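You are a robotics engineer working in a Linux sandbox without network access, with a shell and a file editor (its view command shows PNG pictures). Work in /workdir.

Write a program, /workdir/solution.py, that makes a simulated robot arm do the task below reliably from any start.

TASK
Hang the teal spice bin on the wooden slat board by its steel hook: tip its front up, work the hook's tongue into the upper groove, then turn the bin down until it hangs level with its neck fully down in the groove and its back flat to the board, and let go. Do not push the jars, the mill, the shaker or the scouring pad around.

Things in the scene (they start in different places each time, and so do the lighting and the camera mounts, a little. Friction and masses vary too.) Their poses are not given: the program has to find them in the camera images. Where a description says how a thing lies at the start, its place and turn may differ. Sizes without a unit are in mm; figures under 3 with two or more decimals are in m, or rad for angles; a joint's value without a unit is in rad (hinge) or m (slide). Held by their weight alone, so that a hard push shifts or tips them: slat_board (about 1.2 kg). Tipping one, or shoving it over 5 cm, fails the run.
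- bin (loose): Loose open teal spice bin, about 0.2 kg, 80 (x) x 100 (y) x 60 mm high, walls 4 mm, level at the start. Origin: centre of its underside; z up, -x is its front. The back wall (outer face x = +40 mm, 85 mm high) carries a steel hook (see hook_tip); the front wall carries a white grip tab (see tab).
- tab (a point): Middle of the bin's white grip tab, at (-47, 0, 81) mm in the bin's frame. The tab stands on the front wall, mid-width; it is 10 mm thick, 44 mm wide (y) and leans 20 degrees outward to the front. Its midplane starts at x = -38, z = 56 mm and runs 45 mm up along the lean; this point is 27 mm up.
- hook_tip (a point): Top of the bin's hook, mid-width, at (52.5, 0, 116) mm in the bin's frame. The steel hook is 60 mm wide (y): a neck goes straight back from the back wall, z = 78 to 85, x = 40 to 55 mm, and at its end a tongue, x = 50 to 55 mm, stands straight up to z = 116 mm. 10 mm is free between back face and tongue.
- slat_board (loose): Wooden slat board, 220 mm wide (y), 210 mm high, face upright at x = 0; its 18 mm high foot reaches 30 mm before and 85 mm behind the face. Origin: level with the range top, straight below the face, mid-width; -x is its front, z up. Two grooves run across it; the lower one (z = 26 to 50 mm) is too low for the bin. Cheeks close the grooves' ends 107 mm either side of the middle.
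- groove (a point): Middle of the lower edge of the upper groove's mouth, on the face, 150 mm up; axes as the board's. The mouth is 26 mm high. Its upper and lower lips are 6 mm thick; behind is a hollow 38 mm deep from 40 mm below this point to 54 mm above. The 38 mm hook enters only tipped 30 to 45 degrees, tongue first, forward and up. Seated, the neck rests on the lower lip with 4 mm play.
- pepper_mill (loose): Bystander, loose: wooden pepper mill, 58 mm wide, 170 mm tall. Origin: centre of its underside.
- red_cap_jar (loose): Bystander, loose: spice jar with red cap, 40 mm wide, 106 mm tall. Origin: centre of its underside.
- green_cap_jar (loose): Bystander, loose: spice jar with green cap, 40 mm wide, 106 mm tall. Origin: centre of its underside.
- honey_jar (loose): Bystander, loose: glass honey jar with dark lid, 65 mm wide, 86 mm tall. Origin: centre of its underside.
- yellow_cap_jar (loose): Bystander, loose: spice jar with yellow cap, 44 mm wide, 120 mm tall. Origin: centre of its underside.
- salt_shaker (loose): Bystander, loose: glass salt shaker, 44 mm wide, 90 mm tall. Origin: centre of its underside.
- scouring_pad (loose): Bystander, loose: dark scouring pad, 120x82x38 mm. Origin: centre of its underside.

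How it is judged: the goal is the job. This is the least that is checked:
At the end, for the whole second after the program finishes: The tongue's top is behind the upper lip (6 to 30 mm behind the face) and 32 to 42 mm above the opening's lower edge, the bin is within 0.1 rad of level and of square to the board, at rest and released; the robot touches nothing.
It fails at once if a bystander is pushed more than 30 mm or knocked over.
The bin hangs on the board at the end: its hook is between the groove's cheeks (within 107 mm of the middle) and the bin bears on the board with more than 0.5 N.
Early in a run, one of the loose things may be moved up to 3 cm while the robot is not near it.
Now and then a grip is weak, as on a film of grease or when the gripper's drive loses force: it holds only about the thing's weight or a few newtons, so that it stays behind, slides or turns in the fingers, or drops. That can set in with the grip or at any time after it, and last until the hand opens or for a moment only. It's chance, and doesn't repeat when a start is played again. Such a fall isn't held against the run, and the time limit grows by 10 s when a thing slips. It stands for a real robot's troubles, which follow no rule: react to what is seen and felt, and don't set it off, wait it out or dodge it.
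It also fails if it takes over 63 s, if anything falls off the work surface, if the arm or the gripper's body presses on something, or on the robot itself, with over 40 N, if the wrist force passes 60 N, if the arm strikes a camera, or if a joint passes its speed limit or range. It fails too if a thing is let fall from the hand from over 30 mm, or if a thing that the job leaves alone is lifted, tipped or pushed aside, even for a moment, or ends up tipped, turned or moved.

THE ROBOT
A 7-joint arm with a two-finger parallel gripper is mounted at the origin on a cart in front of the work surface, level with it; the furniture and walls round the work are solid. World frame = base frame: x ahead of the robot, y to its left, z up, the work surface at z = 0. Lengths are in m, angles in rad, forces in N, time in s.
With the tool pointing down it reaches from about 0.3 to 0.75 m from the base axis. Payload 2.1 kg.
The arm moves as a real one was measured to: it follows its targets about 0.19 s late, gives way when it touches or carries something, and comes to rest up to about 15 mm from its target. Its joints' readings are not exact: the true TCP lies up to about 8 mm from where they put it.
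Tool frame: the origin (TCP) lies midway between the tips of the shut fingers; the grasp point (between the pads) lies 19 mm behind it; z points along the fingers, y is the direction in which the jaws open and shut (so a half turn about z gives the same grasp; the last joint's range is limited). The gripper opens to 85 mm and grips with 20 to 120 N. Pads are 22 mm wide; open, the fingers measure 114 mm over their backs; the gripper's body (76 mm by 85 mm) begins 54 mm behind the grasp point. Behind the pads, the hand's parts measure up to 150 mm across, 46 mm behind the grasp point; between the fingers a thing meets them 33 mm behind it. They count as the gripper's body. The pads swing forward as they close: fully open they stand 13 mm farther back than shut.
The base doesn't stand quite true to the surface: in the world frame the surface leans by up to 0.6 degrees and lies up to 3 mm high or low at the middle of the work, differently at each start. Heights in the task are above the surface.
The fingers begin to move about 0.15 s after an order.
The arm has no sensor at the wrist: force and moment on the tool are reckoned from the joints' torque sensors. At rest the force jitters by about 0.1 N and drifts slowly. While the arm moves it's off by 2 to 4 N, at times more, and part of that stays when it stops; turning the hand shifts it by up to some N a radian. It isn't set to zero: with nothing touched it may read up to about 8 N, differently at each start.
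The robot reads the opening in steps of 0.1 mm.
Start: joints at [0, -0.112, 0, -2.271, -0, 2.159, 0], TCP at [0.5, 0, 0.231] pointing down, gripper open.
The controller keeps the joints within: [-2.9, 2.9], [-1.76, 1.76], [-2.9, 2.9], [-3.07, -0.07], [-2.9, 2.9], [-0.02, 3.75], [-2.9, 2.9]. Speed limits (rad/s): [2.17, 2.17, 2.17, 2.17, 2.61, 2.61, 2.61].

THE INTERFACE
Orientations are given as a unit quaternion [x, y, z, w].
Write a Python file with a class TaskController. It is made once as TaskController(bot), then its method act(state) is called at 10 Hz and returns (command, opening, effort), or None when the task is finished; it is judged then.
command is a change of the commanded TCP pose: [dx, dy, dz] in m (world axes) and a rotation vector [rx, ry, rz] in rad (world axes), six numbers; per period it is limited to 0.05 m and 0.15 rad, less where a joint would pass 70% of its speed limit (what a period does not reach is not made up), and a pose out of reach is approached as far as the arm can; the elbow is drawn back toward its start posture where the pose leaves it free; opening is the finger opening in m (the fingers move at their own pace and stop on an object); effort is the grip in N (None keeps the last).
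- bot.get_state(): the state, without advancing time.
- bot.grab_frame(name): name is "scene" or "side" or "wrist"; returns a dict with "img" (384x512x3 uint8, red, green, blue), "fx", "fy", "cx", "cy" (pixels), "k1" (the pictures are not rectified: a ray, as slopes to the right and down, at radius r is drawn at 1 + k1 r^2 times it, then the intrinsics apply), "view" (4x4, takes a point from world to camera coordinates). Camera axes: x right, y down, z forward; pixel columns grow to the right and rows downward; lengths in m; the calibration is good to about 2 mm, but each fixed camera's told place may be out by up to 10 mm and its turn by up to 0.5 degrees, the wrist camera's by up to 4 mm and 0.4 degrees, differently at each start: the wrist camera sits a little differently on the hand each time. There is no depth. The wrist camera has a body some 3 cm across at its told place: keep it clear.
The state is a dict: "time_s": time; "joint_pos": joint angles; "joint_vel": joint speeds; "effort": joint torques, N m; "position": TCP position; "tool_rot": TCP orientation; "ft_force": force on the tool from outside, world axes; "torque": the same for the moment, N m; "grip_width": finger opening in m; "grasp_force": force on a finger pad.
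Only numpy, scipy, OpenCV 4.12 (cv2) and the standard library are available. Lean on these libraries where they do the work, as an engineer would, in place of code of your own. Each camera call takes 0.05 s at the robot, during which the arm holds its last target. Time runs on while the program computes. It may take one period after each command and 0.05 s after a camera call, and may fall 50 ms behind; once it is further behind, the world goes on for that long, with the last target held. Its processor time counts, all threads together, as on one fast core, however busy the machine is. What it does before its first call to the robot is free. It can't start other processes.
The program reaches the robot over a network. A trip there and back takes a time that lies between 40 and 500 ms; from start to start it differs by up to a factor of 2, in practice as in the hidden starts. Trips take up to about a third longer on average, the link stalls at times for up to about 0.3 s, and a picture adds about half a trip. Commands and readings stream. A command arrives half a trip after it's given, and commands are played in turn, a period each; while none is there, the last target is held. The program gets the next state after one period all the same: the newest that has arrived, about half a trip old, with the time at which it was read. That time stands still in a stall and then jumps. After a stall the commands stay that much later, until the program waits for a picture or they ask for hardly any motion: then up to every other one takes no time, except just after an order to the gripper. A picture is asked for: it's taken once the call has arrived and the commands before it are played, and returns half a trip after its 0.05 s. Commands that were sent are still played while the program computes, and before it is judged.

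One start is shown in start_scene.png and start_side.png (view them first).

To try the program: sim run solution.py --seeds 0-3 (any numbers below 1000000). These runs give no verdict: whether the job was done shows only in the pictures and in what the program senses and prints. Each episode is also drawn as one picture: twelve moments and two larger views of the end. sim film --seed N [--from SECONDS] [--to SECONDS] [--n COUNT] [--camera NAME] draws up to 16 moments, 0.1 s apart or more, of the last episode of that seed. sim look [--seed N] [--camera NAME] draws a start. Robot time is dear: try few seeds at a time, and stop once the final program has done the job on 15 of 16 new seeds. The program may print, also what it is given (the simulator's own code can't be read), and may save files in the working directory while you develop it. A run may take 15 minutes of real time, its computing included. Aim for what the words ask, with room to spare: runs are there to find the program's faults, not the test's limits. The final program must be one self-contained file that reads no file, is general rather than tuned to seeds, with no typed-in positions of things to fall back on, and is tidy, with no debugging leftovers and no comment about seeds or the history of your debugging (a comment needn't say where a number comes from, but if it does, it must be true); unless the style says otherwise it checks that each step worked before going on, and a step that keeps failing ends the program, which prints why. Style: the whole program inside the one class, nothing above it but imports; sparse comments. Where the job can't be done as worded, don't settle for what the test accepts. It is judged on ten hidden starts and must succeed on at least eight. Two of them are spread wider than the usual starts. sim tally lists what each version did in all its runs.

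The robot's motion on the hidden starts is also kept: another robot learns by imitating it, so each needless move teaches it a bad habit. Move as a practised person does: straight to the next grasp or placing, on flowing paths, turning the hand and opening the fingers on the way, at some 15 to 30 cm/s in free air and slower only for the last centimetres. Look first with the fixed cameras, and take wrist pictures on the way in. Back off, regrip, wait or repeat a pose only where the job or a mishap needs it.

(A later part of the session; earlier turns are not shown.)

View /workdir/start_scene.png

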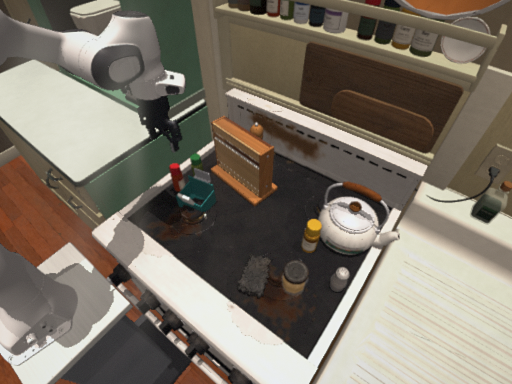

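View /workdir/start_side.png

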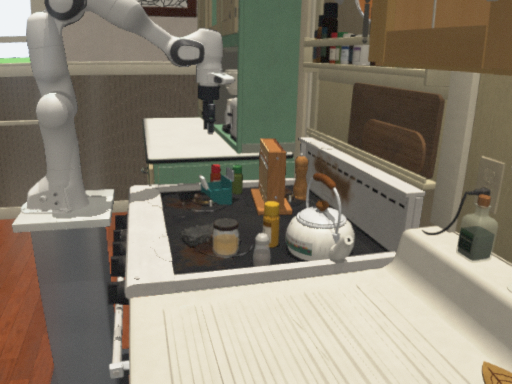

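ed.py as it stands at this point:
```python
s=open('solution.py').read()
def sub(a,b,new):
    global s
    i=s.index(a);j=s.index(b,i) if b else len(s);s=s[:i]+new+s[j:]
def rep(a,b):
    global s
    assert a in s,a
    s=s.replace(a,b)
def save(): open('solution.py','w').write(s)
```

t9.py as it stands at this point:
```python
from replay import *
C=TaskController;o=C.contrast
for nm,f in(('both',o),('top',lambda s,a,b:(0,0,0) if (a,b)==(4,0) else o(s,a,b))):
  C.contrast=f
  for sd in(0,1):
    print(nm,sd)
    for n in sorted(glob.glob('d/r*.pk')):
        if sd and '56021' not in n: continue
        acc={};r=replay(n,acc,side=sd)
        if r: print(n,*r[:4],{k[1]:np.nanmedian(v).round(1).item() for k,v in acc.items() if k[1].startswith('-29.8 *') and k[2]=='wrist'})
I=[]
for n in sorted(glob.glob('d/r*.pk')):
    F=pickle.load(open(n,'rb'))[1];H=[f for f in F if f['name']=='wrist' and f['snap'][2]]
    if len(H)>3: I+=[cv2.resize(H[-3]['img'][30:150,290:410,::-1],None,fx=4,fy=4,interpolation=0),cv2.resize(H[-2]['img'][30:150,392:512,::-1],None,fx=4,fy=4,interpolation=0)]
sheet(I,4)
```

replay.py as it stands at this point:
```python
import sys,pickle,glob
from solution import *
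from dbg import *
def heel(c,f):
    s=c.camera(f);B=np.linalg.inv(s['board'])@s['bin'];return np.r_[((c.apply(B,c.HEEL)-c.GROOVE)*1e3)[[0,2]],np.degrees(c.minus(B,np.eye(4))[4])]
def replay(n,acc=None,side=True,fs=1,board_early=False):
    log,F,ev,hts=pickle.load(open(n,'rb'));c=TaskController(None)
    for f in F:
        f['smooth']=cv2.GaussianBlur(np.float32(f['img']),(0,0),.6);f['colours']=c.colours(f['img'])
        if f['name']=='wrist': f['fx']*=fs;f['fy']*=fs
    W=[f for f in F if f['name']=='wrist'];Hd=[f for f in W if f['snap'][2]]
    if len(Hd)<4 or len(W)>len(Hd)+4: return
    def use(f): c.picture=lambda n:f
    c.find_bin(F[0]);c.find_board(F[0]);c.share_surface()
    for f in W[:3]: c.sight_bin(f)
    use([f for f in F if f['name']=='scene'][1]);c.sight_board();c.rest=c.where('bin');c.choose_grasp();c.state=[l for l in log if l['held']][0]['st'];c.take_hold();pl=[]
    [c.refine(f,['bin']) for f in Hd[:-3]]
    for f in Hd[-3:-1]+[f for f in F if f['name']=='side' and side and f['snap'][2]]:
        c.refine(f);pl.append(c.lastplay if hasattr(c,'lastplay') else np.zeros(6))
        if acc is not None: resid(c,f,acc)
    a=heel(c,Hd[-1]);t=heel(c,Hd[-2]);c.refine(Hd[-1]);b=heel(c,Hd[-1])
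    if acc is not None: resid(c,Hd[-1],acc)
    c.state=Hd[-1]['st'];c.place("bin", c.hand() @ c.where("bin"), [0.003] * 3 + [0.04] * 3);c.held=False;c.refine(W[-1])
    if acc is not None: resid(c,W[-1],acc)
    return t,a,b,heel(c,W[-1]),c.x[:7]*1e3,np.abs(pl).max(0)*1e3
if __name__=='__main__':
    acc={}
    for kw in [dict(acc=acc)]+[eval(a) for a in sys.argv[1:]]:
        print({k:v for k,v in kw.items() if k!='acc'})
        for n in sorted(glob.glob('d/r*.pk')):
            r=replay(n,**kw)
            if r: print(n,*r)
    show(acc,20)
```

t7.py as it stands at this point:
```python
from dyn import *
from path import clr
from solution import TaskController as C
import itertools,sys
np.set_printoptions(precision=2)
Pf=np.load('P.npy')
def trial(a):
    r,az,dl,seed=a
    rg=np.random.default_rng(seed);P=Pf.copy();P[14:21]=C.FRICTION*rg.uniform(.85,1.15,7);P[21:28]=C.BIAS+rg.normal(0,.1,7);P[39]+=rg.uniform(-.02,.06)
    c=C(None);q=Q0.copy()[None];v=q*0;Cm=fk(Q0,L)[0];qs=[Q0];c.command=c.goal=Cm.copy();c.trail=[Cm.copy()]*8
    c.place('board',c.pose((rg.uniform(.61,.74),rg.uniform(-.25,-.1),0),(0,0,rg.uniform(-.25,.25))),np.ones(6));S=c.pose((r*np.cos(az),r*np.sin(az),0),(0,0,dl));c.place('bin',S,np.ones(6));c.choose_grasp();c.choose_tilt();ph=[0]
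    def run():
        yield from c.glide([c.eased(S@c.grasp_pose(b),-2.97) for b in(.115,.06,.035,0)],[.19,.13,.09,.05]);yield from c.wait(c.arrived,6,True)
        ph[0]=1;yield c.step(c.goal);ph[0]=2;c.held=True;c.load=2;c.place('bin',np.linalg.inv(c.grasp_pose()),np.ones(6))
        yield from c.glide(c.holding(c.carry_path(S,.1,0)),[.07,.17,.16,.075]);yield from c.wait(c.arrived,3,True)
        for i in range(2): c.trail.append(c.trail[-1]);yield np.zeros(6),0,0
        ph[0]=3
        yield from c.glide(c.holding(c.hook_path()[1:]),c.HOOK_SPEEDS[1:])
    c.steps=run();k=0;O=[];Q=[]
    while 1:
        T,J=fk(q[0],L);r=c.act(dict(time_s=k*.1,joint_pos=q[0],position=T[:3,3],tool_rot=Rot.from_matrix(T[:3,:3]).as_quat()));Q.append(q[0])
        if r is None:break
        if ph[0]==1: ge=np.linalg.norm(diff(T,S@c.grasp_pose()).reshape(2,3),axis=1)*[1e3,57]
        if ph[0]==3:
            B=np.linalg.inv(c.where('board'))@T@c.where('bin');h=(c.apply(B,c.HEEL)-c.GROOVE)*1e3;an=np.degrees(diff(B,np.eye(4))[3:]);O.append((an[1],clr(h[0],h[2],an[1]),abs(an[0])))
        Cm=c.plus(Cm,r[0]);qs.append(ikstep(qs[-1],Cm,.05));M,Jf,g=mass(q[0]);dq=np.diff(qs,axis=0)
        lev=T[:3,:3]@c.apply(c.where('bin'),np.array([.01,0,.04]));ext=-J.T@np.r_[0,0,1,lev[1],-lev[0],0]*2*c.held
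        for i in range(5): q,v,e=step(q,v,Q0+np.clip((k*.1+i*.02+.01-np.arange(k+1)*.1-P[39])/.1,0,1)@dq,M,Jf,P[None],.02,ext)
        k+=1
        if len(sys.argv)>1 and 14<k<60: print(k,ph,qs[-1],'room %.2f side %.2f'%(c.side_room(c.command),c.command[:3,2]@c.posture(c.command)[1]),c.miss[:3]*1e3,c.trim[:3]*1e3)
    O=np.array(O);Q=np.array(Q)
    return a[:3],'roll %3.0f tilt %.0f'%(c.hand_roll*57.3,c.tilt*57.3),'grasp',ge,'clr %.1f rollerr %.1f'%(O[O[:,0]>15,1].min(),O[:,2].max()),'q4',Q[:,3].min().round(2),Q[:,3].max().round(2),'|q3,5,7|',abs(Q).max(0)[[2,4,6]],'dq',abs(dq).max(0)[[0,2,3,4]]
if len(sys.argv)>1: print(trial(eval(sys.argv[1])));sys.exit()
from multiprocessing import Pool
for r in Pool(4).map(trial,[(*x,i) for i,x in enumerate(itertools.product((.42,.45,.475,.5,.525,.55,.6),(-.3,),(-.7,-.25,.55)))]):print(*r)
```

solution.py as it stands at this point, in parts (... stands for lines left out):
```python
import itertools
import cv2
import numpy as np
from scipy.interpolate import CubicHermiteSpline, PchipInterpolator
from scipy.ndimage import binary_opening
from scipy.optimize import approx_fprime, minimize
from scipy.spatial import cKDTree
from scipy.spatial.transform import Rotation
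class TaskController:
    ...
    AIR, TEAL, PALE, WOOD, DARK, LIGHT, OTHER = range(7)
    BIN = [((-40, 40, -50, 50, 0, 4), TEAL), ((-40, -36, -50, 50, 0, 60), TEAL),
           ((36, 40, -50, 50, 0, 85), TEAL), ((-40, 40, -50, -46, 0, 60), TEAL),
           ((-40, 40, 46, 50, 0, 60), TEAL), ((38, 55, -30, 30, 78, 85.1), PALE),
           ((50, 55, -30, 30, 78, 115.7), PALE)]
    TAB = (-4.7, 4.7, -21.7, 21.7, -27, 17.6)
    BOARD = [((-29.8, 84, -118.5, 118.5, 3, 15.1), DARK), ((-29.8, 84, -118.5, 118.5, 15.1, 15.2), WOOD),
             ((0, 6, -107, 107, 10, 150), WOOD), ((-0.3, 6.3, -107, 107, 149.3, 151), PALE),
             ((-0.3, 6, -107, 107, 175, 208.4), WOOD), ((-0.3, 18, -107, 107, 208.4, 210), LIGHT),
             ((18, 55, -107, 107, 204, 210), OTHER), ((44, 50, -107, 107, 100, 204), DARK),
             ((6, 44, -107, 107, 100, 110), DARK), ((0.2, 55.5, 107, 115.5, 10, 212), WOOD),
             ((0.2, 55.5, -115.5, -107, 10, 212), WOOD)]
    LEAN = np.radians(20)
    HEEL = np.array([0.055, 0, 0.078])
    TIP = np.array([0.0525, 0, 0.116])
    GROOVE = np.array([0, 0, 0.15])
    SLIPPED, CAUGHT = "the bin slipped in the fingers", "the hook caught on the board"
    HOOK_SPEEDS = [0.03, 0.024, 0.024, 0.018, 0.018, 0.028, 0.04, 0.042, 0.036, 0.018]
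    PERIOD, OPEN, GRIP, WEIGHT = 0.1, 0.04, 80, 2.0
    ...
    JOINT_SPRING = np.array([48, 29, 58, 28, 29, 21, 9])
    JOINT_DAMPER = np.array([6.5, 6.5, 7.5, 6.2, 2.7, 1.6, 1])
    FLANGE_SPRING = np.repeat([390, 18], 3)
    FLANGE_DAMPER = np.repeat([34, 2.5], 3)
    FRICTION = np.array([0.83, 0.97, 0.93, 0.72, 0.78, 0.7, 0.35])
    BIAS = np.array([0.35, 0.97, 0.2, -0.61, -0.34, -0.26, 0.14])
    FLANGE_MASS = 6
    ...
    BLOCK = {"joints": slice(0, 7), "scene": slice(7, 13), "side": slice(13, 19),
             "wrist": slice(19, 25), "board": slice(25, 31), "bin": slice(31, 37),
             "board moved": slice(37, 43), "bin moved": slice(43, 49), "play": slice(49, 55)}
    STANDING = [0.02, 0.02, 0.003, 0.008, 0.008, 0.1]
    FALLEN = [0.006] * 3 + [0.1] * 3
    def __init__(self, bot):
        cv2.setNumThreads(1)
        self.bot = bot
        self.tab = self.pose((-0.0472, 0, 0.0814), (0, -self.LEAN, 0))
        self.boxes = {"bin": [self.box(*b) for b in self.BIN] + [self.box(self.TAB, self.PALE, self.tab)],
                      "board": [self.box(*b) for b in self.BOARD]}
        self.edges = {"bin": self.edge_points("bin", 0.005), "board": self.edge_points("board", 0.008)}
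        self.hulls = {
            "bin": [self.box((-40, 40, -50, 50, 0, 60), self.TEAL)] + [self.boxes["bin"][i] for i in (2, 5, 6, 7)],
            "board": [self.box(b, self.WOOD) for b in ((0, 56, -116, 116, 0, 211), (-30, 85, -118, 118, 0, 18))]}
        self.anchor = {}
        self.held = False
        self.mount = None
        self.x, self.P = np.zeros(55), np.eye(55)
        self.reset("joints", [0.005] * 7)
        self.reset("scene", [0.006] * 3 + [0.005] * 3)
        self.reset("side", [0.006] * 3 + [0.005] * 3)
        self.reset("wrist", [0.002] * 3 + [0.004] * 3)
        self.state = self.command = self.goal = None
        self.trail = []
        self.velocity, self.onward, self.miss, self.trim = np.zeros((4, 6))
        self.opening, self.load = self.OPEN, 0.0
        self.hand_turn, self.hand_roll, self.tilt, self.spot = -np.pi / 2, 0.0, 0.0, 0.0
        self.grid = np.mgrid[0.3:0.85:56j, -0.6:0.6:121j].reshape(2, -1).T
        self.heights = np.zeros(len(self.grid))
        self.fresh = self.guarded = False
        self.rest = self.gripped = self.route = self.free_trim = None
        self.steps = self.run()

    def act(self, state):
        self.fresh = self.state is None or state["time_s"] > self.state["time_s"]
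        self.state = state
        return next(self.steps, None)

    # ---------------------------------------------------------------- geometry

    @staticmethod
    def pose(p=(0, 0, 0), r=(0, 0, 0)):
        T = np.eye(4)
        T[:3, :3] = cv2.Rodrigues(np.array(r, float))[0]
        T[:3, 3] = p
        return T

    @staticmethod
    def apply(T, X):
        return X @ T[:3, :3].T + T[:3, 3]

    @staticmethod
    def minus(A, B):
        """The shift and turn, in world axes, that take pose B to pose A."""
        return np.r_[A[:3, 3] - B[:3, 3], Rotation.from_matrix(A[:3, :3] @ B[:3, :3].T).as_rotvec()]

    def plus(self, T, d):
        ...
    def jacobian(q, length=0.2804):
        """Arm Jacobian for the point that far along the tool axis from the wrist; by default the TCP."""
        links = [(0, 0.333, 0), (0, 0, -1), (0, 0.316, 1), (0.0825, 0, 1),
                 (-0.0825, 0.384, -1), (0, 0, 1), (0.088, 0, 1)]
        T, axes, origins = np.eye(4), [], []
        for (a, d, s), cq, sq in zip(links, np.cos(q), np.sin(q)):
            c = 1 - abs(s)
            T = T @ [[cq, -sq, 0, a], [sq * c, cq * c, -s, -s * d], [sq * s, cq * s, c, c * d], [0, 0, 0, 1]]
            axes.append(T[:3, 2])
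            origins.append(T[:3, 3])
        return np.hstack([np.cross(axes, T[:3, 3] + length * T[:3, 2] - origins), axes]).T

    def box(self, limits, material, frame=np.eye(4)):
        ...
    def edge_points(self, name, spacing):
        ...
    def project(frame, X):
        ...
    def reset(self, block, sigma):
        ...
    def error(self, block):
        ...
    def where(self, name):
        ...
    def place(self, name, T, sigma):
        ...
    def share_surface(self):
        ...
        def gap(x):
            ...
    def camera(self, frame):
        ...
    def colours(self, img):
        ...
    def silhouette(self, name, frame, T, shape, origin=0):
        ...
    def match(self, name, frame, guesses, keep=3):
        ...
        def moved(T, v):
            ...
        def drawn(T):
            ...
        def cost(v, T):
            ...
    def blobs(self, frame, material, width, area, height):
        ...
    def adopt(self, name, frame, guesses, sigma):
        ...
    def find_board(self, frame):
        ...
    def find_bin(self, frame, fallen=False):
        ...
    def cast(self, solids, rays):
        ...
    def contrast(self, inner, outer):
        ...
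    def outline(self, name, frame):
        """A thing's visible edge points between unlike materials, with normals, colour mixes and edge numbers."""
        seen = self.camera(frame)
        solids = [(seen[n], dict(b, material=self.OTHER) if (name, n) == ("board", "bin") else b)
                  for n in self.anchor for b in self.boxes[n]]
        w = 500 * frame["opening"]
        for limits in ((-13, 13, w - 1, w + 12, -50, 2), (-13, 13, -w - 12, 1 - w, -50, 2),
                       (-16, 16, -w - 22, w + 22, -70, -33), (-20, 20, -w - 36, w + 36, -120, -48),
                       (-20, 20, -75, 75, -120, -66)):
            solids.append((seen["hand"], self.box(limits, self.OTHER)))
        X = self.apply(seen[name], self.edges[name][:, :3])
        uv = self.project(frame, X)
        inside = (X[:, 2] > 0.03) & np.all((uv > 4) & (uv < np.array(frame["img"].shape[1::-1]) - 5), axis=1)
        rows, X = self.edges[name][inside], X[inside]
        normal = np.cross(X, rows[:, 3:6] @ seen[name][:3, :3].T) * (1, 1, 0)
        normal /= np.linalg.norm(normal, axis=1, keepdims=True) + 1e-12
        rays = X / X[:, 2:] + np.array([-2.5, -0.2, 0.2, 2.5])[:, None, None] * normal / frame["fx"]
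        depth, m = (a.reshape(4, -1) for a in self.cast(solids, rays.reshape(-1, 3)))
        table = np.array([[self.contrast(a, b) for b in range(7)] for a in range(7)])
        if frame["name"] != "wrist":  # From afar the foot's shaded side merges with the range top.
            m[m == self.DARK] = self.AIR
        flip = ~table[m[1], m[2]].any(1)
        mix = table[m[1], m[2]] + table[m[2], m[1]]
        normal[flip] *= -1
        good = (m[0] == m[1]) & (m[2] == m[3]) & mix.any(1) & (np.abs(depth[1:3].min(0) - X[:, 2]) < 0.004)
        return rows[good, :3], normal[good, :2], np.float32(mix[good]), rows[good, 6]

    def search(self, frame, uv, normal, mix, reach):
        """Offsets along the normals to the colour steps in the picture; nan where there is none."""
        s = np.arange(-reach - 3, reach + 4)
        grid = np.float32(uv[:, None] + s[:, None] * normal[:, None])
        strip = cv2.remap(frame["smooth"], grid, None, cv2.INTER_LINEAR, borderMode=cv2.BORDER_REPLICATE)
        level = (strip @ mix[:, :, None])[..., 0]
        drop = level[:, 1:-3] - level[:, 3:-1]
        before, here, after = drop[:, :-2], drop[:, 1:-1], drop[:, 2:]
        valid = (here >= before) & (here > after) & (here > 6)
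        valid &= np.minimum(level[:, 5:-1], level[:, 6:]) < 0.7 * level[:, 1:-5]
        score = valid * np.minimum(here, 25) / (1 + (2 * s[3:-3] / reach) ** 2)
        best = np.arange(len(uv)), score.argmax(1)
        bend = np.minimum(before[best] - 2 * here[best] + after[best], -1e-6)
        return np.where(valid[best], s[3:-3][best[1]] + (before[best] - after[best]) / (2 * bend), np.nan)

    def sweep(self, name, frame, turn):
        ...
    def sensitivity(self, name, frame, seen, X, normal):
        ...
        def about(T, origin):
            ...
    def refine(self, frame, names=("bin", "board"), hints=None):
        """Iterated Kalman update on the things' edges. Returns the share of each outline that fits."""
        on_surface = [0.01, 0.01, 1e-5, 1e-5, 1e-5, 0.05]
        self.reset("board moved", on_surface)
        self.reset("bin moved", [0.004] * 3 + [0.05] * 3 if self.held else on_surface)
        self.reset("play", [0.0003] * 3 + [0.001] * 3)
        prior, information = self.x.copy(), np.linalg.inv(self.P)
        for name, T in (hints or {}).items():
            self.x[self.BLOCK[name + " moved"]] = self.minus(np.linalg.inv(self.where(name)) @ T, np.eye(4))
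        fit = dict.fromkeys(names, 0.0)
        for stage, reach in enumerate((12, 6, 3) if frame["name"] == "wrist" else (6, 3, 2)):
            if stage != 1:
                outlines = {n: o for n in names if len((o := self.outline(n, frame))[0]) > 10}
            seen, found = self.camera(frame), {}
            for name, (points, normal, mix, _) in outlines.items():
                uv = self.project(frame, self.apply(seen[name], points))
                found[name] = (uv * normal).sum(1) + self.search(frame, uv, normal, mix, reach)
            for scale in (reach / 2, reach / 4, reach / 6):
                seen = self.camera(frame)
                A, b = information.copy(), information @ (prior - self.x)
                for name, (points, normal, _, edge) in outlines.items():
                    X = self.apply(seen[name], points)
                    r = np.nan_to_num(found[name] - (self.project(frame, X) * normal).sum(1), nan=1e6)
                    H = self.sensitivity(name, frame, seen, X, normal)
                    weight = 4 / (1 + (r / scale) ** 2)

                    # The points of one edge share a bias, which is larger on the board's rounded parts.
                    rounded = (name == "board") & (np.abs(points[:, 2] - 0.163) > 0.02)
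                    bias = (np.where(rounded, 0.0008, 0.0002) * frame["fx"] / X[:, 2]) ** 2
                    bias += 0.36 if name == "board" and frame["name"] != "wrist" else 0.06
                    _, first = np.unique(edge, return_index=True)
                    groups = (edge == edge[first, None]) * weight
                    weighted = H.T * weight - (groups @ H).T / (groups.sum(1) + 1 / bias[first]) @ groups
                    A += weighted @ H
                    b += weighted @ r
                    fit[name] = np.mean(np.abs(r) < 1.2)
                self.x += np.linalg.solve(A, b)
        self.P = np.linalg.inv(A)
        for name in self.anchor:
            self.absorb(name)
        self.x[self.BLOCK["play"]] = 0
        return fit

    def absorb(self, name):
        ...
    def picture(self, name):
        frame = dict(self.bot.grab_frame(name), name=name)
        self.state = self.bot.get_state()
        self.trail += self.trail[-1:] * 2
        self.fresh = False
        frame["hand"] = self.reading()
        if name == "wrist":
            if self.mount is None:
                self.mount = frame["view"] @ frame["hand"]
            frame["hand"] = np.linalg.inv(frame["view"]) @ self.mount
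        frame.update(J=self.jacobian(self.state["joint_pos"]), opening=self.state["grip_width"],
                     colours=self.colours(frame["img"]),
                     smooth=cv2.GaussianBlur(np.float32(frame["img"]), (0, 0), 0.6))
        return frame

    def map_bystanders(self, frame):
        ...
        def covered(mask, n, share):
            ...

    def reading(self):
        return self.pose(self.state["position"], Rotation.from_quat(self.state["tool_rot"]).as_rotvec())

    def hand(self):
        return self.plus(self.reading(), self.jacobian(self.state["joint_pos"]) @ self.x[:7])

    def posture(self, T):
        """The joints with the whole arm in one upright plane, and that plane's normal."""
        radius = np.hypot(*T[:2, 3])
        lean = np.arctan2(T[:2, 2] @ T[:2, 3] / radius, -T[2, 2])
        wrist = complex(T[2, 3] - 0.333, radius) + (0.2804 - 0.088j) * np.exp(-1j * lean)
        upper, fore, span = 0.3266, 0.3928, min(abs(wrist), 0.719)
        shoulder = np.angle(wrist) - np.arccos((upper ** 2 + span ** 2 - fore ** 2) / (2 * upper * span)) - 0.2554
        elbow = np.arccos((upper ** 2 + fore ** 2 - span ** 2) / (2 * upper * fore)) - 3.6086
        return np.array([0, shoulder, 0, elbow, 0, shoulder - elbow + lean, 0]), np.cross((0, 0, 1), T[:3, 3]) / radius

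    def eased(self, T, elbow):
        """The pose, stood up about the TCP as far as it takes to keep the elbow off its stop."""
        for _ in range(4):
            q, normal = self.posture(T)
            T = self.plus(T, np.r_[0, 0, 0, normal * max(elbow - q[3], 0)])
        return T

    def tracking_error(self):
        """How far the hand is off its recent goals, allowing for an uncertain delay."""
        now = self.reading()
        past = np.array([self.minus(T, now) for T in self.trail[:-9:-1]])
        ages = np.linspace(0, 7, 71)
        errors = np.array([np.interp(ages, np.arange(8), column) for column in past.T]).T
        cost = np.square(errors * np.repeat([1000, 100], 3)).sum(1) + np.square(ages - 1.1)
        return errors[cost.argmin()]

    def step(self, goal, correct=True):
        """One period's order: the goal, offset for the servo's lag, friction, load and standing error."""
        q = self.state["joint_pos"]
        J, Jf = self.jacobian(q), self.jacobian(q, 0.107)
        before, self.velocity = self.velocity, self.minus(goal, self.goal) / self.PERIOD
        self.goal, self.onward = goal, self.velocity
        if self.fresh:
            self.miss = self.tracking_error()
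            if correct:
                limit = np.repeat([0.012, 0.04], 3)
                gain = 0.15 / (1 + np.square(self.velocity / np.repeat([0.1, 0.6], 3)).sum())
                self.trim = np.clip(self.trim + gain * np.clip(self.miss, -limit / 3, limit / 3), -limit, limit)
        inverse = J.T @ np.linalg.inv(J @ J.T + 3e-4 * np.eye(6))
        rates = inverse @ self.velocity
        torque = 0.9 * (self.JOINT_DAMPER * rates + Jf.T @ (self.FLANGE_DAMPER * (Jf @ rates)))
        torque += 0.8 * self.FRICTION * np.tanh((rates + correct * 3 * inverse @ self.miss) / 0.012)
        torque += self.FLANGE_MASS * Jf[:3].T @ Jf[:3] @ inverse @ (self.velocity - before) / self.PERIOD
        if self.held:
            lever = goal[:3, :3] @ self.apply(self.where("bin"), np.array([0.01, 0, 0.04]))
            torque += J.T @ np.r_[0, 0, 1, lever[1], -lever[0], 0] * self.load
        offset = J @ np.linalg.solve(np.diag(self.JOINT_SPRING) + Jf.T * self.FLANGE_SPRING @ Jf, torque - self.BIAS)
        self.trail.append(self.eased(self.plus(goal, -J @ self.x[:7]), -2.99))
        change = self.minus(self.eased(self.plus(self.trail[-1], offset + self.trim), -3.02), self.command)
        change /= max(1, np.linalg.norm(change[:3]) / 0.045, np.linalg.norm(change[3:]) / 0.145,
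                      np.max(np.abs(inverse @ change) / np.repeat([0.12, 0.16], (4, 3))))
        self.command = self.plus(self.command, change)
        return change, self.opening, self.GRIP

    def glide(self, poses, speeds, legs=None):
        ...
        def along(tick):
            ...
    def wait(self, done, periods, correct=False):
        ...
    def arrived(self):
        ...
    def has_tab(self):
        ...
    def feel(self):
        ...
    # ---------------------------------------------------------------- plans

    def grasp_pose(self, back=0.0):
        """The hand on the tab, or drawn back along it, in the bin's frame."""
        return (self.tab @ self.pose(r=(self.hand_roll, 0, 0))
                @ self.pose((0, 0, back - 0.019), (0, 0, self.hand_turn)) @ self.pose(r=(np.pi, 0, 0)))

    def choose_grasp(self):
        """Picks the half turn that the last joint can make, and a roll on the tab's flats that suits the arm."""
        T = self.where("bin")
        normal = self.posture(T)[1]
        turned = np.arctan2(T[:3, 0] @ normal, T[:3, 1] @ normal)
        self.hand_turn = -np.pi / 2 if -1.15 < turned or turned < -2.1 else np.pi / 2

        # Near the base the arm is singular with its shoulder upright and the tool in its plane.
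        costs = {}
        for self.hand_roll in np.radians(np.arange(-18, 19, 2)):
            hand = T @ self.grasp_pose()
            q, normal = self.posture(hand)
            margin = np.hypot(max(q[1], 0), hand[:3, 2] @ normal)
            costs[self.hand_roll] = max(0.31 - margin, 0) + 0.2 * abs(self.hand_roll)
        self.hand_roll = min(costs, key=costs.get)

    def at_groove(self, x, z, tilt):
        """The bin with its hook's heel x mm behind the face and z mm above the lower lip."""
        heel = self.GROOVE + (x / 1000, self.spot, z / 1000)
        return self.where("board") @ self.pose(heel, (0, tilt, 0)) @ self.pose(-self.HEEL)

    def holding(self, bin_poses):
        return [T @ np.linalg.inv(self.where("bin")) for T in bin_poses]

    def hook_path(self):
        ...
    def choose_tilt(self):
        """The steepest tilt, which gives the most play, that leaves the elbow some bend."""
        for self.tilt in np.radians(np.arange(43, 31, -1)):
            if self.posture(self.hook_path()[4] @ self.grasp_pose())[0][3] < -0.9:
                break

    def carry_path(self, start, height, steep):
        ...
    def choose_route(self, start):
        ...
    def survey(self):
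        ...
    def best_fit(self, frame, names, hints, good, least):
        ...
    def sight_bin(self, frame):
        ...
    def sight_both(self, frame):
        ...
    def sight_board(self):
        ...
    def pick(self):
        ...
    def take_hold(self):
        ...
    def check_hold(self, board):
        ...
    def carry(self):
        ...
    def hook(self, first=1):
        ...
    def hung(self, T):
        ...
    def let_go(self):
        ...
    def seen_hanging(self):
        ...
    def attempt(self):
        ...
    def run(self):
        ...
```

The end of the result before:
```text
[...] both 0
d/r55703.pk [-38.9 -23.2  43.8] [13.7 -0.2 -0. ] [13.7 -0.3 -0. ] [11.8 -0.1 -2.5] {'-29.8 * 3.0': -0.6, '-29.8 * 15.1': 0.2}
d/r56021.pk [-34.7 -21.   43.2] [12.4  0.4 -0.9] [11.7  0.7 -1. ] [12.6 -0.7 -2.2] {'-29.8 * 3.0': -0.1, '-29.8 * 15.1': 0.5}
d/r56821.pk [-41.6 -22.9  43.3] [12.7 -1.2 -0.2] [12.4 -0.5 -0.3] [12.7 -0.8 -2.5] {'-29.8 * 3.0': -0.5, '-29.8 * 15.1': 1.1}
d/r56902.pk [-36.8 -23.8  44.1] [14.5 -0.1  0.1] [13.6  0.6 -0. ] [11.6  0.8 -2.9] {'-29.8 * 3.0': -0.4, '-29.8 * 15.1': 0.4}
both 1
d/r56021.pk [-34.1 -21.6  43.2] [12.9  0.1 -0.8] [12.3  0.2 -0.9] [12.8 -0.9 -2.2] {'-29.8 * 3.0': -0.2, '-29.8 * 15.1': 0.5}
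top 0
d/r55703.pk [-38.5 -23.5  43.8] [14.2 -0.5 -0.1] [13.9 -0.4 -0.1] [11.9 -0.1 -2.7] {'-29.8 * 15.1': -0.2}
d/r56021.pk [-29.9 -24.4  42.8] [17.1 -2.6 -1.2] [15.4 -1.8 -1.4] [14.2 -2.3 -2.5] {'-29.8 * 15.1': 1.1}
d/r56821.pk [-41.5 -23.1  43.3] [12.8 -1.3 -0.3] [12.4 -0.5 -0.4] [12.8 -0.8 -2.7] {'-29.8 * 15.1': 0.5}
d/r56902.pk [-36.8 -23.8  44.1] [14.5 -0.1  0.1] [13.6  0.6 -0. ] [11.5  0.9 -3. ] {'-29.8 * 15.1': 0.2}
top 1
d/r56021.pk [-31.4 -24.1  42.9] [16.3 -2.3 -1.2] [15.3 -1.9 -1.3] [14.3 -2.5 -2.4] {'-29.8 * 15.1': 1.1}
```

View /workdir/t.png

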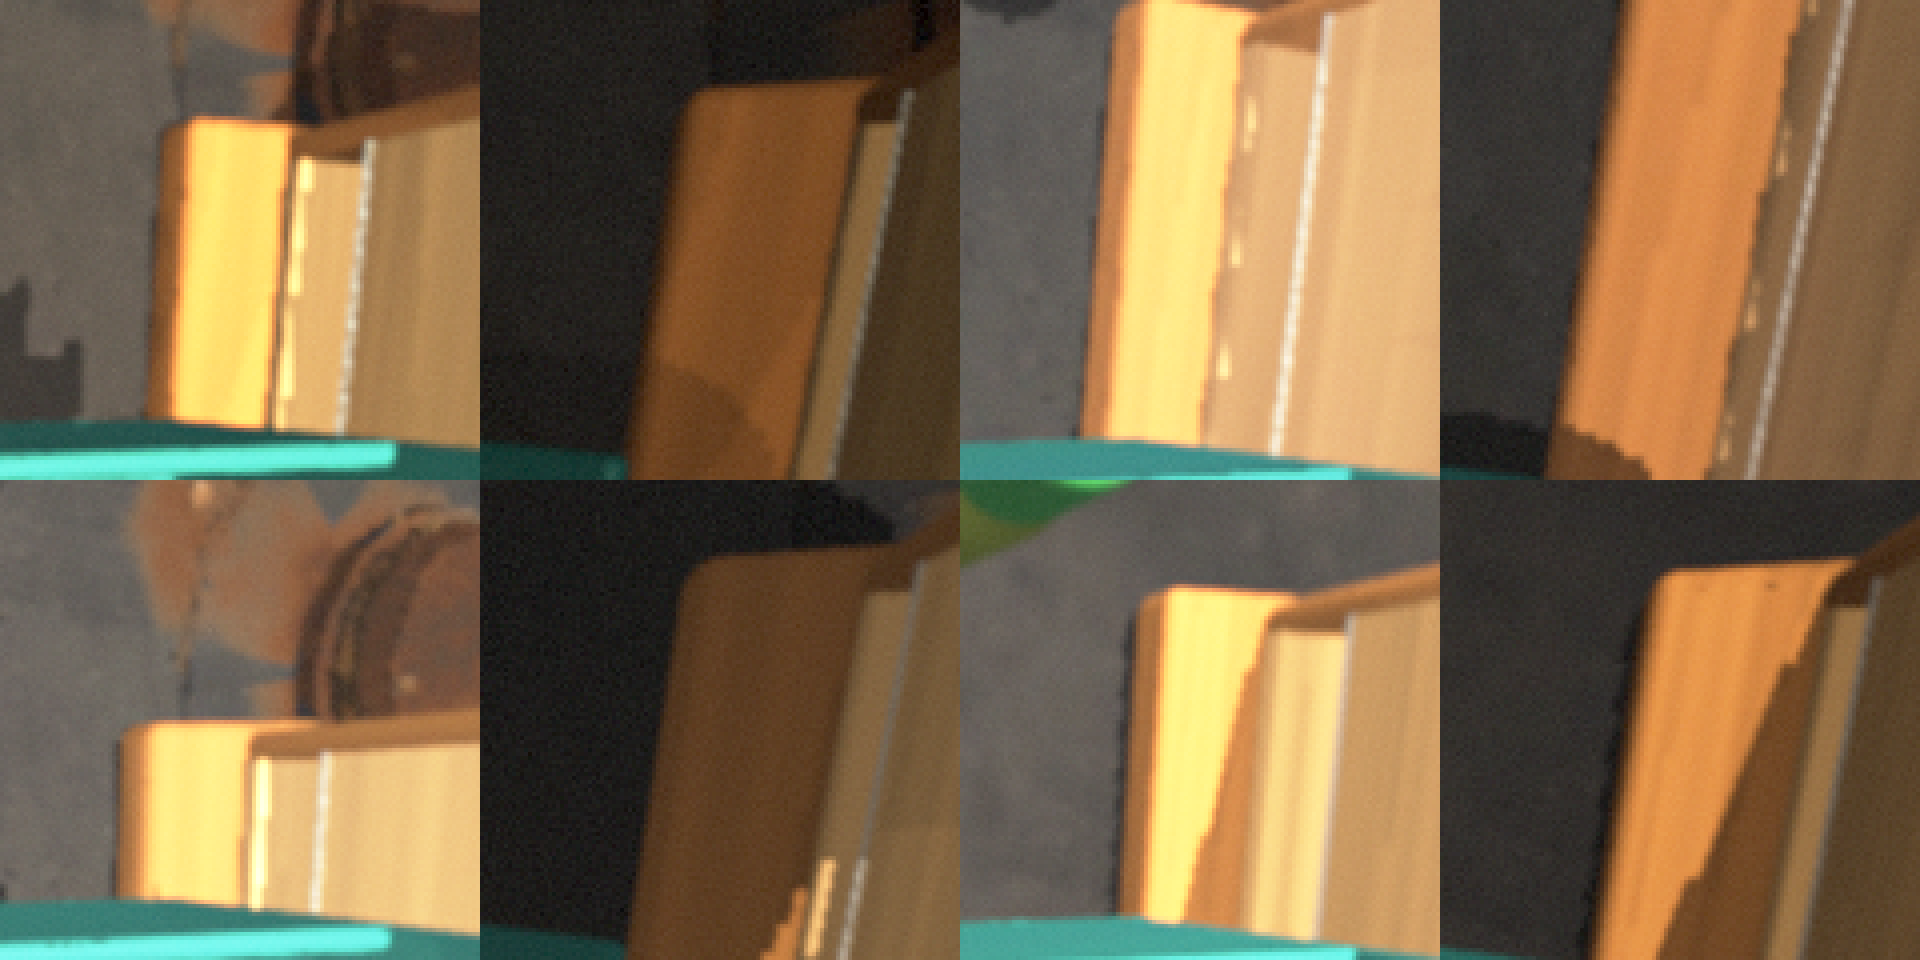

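```bash
cd /workdir; python3 - <<'E'
from ed import *
sub("    @staticmethod\n    def jacobian","        links =",'''    @staticmethod
    def kinematics(q, length=0.2804):
        """Pose and Jacobian of the point that far along the tool axis from the wrist; by default the TCP."""
''')
rep("""        return np.hstack([np.cross(axes, T[:3, 3] + length * T[:3, 2] - origins), axes]).T
""","""        T[:3, 3] = T[:3, 3] + length * T[:3, 2]
        return T, np.hstack([np.cross(axes, T[:3, 3] - origins), axes]).T

    def jacobian(self, length=0.2804):
        return self.kinematics(self.state["joint_pos"], length)[1]
""")
rep("origins.append(T[:3, 3])","origins.append(T[:3, 3].copy())")
rep("T[:3, 3] = T[:3, 3] + length","T[:3, 3] += length")
rep('self.jacobian(self.state["joint_pos"])','self.jacobian()')
rep("""        q = self.state["joint_pos"]
        J, Jf = self.jacobian(q), self.jacobian(q, 0.107)""","        J, Jf = self.jacobian(), self.jacobian(0.107)")
sub("    def posture(","    def tracking_error",'''    def wrist_span(self, T):
        """Distance from the shoulder to the wrist, which sets the elbow's bend."""
        wrist = self.apply(T, np.array([0, 0, -0.2804])) - (0, 0, 0.333)
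        along = wrist @ T[:3, 2]
        return np.hypot(along, np.sqrt(wrist @ wrist - along ** 2) - 0.088)

    def eased(self, T, span):
        """The pose, stood up about the TCP as far as it takes to keep the elbow off its stop."""
        axis = np.array([-T[1, 3], T[0, 3], 0]) / np.hypot(*T[:2, 3])
        for _ in range(3):
            T = self.plus(T, np.r_[0, 0, 0, axis * max(span - self.wrist_span(T), 0) / 0.28])
        return T

''')
rep("-2.97)","0.234)");rep("-2.99)","0.228)");rep("-3.02)","0.218)")
sub("    def choose_grasp(","    def at_groove",'''    def choose_grasp(self):
        """Picks the hand's half turn and its roll on the tab's flats, by running the arm's kinematics ahead."""
        costs = {}
        for grasp in itertools.product((-np.pi / 2, np.pi / 2), np.radians(np.arange(-18, 19, 6))):
            self.hand_turn, self.hand_roll = grasp
            self.choose_tilt()
            poses = [self.goal] + [self.eased(self.where("bin") @ self.grasp_pose(b), 0.234) for b in (0.115, 0)]
            poses.append(self.at_groove(-62, 30, 0) @ self.grasp_pose())
            q, agility, widest = np.array(self.state["joint_pos"]), 1, 0
            for a, b in zip(poses, poses[1:]):
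                for part in np.linspace(0, self.minus(b, a), 6)[1:]:
                    T, J = self.kinematics(q)
                    U, S, V = np.linalg.svd(J)
                    q += self.minus(self.plus(a, part), T) @ U / S @ V[:6] - 0.12 * V[6] * (V[6, [2, 4]] @ q[[2, 4]])
                    agility, widest = min(agility, S[-1]), max(widest, np.abs(q[::2]).max())
            costs[grasp] = (4 * max(0.075 - agility, 0) + max(widest - 2.55, 0) + 0.2 * abs(self.hand_roll)
                            - self.tilt + 0.08 * (self.hand_turn > 0))
        self.hand_turn, self.hand_roll = min(costs, key=costs.get)

''')
rep("self.posture(self.hook_path()[4] @ self.grasp_pose())[0][3] < -0.9","self.wrist_span(self.at_groove(0, 4, self.tilt) @ self.grasp_pose()) < 0.708")
rep("Rotation.from_matrix(A[:3, :3] @ B[:3, :3].T).as_rotvec()]","Rotation.from_matrix(A[:3, :3] @ B[:3, :3].T).as_rotvec()]")
# thin line feature
rep("""        self.hulls = {""","""        trim = [(-0.0003, y, 0.0499, 0, 1, 0, self.THIN_LINE) for y in np.linspace(-0.1, 0.1, 34)]
        self.edges["board"] = np.vstack([self.edges["board"], trim])
        self.hulls = {""")
rep("    LEAN = ","    THIN_LINE = -1  # Edge number of the steel trim over the lower groove.\n    LEAN = ")
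rep("""        good = (m[0] == m[1])""","""        mix[(rows[:, 6] == self.THIN_LINE) & (m == self.WOOD).all(0) & (frame["name"] == "wrist")] = -1, 0, 2
        good = (m[0] == m[1])""")
rep("def search(self, frame, uv, normal, mix, reach):","def search(self, frame, uv, normal, mix, thin, reach):")
rep("to the colour steps in the picture","to the picture's colour steps or thin lines")
rep("""        before, here, after =""","""        drop[thin] = (level[:, 2:-2] - (level[:, :-4] + level[:, 4:]) / 2)[thin]
        before, here, after =""")
rep("valid &= np.minimum(level[:, 5:-1], level[:, 6:]) < 0.7 * level[:, 1:-5]","valid &= thin[:, None] | (np.minimum(level[:, 5:-1], level[:, 6:]) < 0.7 * level[:, 1:-5])")
rep("for name, (points, normal, mix, _) in","for name, (points, normal, mix, edge) in")
rep("self.search(frame, uv, normal, mix, reach)","self.search(frame, uv, normal, mix, edge == self.THIN_LINE, reach)")
rep("(np.abs(points[:, 2] - 0.163) > 0.02)","(np.abs(points[:, 2] - 0.163) > 0.02) & (edge != self.THIN_LINE)")
rep("0.0008, 0.0002","0.002, 0.0002")
save()
d=open('dbg.py').read().replace("nr,mix,4)","nr,mix,_==-1,4)");open('dbg.py','w').write(d)
t=open('replay.py').read().replace("c.choose_grasp();","c.hand_turn,c.hand_roll=[l for l in log if l['held']][0].get('grasp',(-np.pi/2,0));");open('replay.py','w').write(t)
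t=open('wrap.txt').read().replace("load=s.load,","load=s.load, grasp=(s.hand_turn,s.hand_roll),").replace("'tilt %.0f roll %.0f' % (np.degrees(s.tilt),","'tilt %.0f turn %.0f roll %.0f' % (np.degrees(s.tilt),np.degrees(s.hand_turn),");open('wrap.txt','w').write(t)
t=open('t7.py').read().replace("c.choose_grasp();","c.state=dict(joint_pos=Q0,time_s=-1);import time;t0=time.process_time();c.choose_grasp();t0=time.process_time()-t0;").replace("-2.97",".234").replace("return a[:3],","return a[:3],round(t0,2),round(c.hand_turn),").replace("(-.7,-.25,.55)","(-.7,-.4,-.15,.55)");open('t7.py','w').write(t)
E
export OMP_NUM_THREADS=1; python3 t7.py; python3 t9.py; python3 replay.py | grep board
```

```text
(0.42, -0.3, -0.7) 0.04 -2 roll   6 tilt 43 grasp [1.74 7.38] clr 3.0 rollerr 0.5 q4 -2.99 -1.55 |q3,5,7| [0.57 0.5  2.17] dq [0.11 0.13 0.11 0.08]
(0.42, -0.3, -0.4) 0.04 -2 roll   0 tilt 43 grasp [1.5  7.57] clr 3.2 rollerr 0.7 q4 -2.99 -1.2 |q3,5,7| [0.3  0.35 1.78] dq [0.07 0.06 0.13 0.08]
(0.42, -0.3, -0.15) 0.04 -2 roll   0 tilt 43 grasp [1.75 7.26] clr 3.5 rollerr 0.4 q4 -2.98 -1.25 |q3,5,7| [0.11 0.34 1.34] dq [0.08 0.07 0.13 0.08]
(0.42, -0.3, 0.55) 0.05 -2 roll   6 tilt 37 grasp [2.99 0.16] clr 1.4 rollerr 0.5 q4 -2.8 -0.92 |q3,5,7| [0.36 0.79 1.18] dq [0.04 0.04 0.14 0.08]
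(0.45, -0.3, -0.7) 0.05 2 roll -12 tilt 43 grasp [2.41 0.27] clr 3.5 rollerr 0.4 q4 -2.84 -1.59 |q3,5,7| [0.36 1.02 1.92] dq [0.08 0.08 0.11 0.17]
(0.45, -0.3, -0.4) 0.04 2 roll -18 tilt 43 grasp [2.47 0.25] clr 3.0 rollerr 0.7 q4 -2.92 -1.1 |q3,5,7| [0.17 1.26 1.75] dq [0.05 0.02 0.13 0.08]
(0.45, -0.3, -0.15) 0.05 -2 roll  18 tilt 38 grasp [2.97 0.59] clr 2.0 rollerr 0.7 q4 -2.9 -0.91 |q3,5,7| [0.38 1.21 1.32] dq [0.08 0.03 0.15 0.1 ]
(0.45, -0.3, 0.55) 0.05 -2 roll   0 tilt 43 grasp [2.19 0.47] clr 3.2 rollerr 0.4 q4 -2.82 -1.33 |q3,5,7| [0.38 0.92 1.31] dq [0.05 0.04 0.12 0.08]
(0.475, -0.3, -0.7) 0.04 2 roll  -6 tilt 43 grasp [2.34 0.36] clr 3.1 rollerr 0.6 q4 -2.85 -1.35 |q3,5,7| [0.41 1.05 2.18] dq [0.06 0.09 0.12 0.17]
(0.475, -0.3, -0.4) 0.04 2 roll -12 tilt 43 grasp [2.83 0.33] clr 3.5 rollerr 0.6 q4 -2.91 -1.14 |q3,5,7| [0.15 1.25 1.99] dq [0.06 0.05 0.13 0.13]
(0.475, -0.3, -0.15) 0.05 2 roll -18 tilt 43 grasp [2.58 0.42] clr 3.2 rollerr 0.5 q4 -2.95 -1.06 |q3,5,7| [0.15 1.52 1.92] dq [0.09 0.05 0.13 0.12]
(0.475, -0.3, 0.55) 0.04 -2 roll   0 tilt 43 grasp [2.29 0.42] clr 3.4 rollerr 0.4 q4 -2.74 -1.02 |q3,5,7| [0.34 0.92 1.36] dq [0.04 0.04 0.14 0.08]
(0.5, -0.3, -0.7) 0.04 2 roll  -6 tilt 43 grasp [1.81 0.16] clr 3.0 rollerr 0.7 q4 -2.78 -1.42 |q3,5,7| [0.45 1.   2.44] dq [0.06 0.08 0.13 0.15]
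(0.5, -0.3, -0.4) 0.04 -2 roll  18 tilt 43 grasp [1.57 0.4 ] clr 3.3 rollerr 0.5 q4 -2.87 -1.31 |q3,5,7| [0.34 1.42 1.41] dq [0.09 0.05 0.14 0.14]
(0.5, -0.3, -0.15) 0.04 -2 roll  12 tilt 43 grasp [1.05 0.4 ] clr 2.6 rollerr 0.4 q4 -2.81 -1.0 |q3,5,7| [0.29 1.18 1.15] dq [0.06 0.03 0.13 0.1 ]
(0.5, -0.3, 0.55) 0.05 -2 roll   0 tilt 41 grasp [2.7  0.43] clr 2.5 rollerr 0.3 q4 -2.67 -0.9 |q3,5,7| [0.31 0.88 1.44] dq [0.03 0.04 0.15 0.1 ]
(0.525, -0.3, -0.7) 0.04 2 roll  -6 tilt 40 grasp [2.46 0.2 ] clr 2.4 rollerr 0.3 q4 -2.71 -0.95 |q3,5,7| [0.07 0.94 1.58] dq [0.03 0.02 0.15 0.1 ]
(0.525, -0.3, -0.4) 0.04 -2 roll  18 tilt 43 grasp [1.81 0.59] clr 2.9 rollerr 0.4 q4 -2.79 -1.48 |q3,5,7| [0.28 1.36 1.17] dq [0.06 0.04 0.11 0.15]
(0.525, -0.3, -0.15) 0.05 -2 roll  12 tilt 43 grasp [2.39 0.52] clr 3.3 rollerr 0.5 q4 -2.74 -1.57 |q3,5,7| [0.23 1.13 1.22] dq [0.04 0.04 0.11 0.12]
(0.525, -0.3, 0.55) 0.04 -2 roll   0 tilt 43 grasp [1.08 0.3 ] clr 3.2 rollerr 0.3 q4 -2.59 -1.13 |q3,5,7| [0.3  0.86 1.35] dq [0.03 0.04 0.13 0.09]
(0.55, -0.3, -0.7) 0.04 2 roll   0 tilt 43 grasp [0.4  0.18] clr 3.1 rollerr 0.3 q4 -2.71 -1.03 |q3,5,7| [0.13 0.83 1.52] dq [0.03 0.03 0.14 0.11]
(0.55, -0.3, -0.4) 0.04 -2 roll  12 tilt 42 grasp [2.53 0.49] clr 3.0 rollerr 0.6 q4 -2.75 -0.93 |q3,5,7| [0.17 1.19 1.39] dq [0.05 0.04 0.15 0.14]
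(0.55, -0.3, -0.15) 0.04 -2 roll   6 tilt 42 grasp [0.52 0.35] clr 3.1 rollerr 0.4 q4 -2.72 -0.95 |q3,5,7| [0.15 0.98 1.49] dq [0.04 0.02 0.15 0.13]
(0.55, -0.3, 0.55) 0.04 -2 roll   0 tilt 43 grasp [1.5  0.16] clr 3.2 rollerr 0.5 q4 -2.53 -1.38 |q3,5,7| [0.28 0.82 1.26] dq [0.03 0.03 0.12 0.09]
(0.6, -0.3, -0.7) 0.04 -2 roll   6 tilt 43 grasp [1.6  0.26] clr 3.4 rollerr 0.4 q4 -2.62 -0.91 |q3,5,7| [0.18 0.43 2.36] dq [0.06 0.05 0.15 0.13]
(0.6, -0.3, -0.4) 0.05 -2 roll   0 tilt 43 grasp [1.74 0.17] clr 3.7 rollerr 0.3 q4 -2.61 -1.27 |q3,5,7| [0.12 0.32 1.95] dq [0.05 0.06 0.13 0.13]
(0.6, -0.3, -0.15) 0.04 -2 roll   0 tilt 43 grasp [1.07 0.11] clr 3.4 rollerr 0.5 q4 -2.6 -1.49 |q3,5,7| [0.07 0.4  1.26] dq [0.03 0.04 0.12 0.1 ]
(0.6, -0.3, 0.55) 0.05 -2 roll   0 tilt 43 grasp [0.57 0.22] clr 3.6 rollerr 0.4 q4 -2.64 -1.44 |q3,5,7| [0.25 0.73 1.52] dq [0.05 0.07 0.13 0.11]
both 0
d/r55703.pk [-39.  -22.5  43.8] [13.   0.4 -0. ] [13.3  0.1  0.1] [11.8 -0.1 -2.3] {'-29.8 * 3.0': 0.1, '-29.8 * 15.1': 0.8}
d/r56021.pk [-35.  -20.3  43.3] [11.8  0.9 -0.8] [11.6  0.7 -0.8] [12.  -0.3 -2. ] {'-29.8 * 3.0': 0.7, '-29.8 * 15.1': 1.4}
d/r56821.pk [-43.1 -21.9  43.3] [10.8 -0.1 -0.3] [10.7  0.6 -0.4] [11.7 -0.  -2.4] {'-29.8 * 3.0': 0.5, '-29.8 * 15.1': 1.9}
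d/r56902.pk [-39.1 -22.6  44.1] [12.5  1.   0.2] [12.7  1.1  0.2] [10.8  1.5 -2.8] {'-29.8 * 3.0': 0.6, '-29.8 * 15.1': 1.2}
both 1
d/r56021.pk [-34.8 -20.8  43.3] [12.   0.7 -0.7] [11.7  0.6 -0.8] [12.1 -0.3 -2. ] {'-29.8 * 3.0': 0.7, '-29.8 * 15.1': 1.3}
top 0
d/r55703.pk [-39.  -22.5  43.8] [13.   0.4 -0. ] [13.1  0.2  0. ] [11.3  0.4 -2.5] {'-29.8 * 15.1': 0.8}
d/r56021.pk [-35.  -20.2  43.3] [11.7  1.  -0.8] [11.5  0.8 -0.8] [11.9 -0.2 -2. ] {'-29.8 * 15.1': 1.4}
d/r56821.pk [-43.1 -21.9  43.3] [10.7 -0.  -0.3] [10.5  0.7 -0.4] [11.6  0.1 -2.4] {'-29.8 * 15.1': 2.0}
d/r56902.pk [-39.1 -22.5  44.1] [12.6  1.   0.2] [12.6  1.1  0.2] [10.7  1.5 -2.8] {'-29.8 * 15.1': 1.3}
top 1
d/r56021.pk [-34.8 -20.7  43.3] [11.9  0.7 -0.7] [11.6  0.6 -0.8] [12.  -0.3 -2. ] {'-29.8 * 15.1': 1.4}
('board', '* 118.5 15.1', 'wrist') 69 69 [-0.01, 0.37, 1.33]
('board', '-0.3 * 149.3', 'wrist') 113 113 [-0.1, -0.03, 0.11]
('board', '-0.3 * 175.0', 'wrist') 90 90 [-0.11, 0.08, 0.2]
('board', '-0.3 * 208.4', 'wrist') 65 35 [-0.36, -0.29, -0.25]
('board', '-0.3 * 49.9', 'wrist') 203 203 [-0.26, -0.1, 0.0]
('board', '-29.8 * 15.1', 'side') 27 15 [-1.09, 4.38, 5.17]
('board', '-29.8 * 15.1', 'wrist') 123 94 [0.91, 1.22, 1.58]
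('board', '-29.8 * 3.0', 'wrist') 125 125 [0.21, 0.49, 0.73]
('board', '0.2 115.5 *', 'wrist') 189 184 [-0.39, 0.23, 0.76]
('board', '44.0 107.0 *', 'wrist') 22 14 [-1.4, -1.28, -0.56]
('board', '55.5 -115.5 *', 'side') 21 21 [-0.2, 0.07, 0.22]
('board', '6.3 * 151.0', 'wrist') 125 125 [-0.09, 0.04, 0.18]
```

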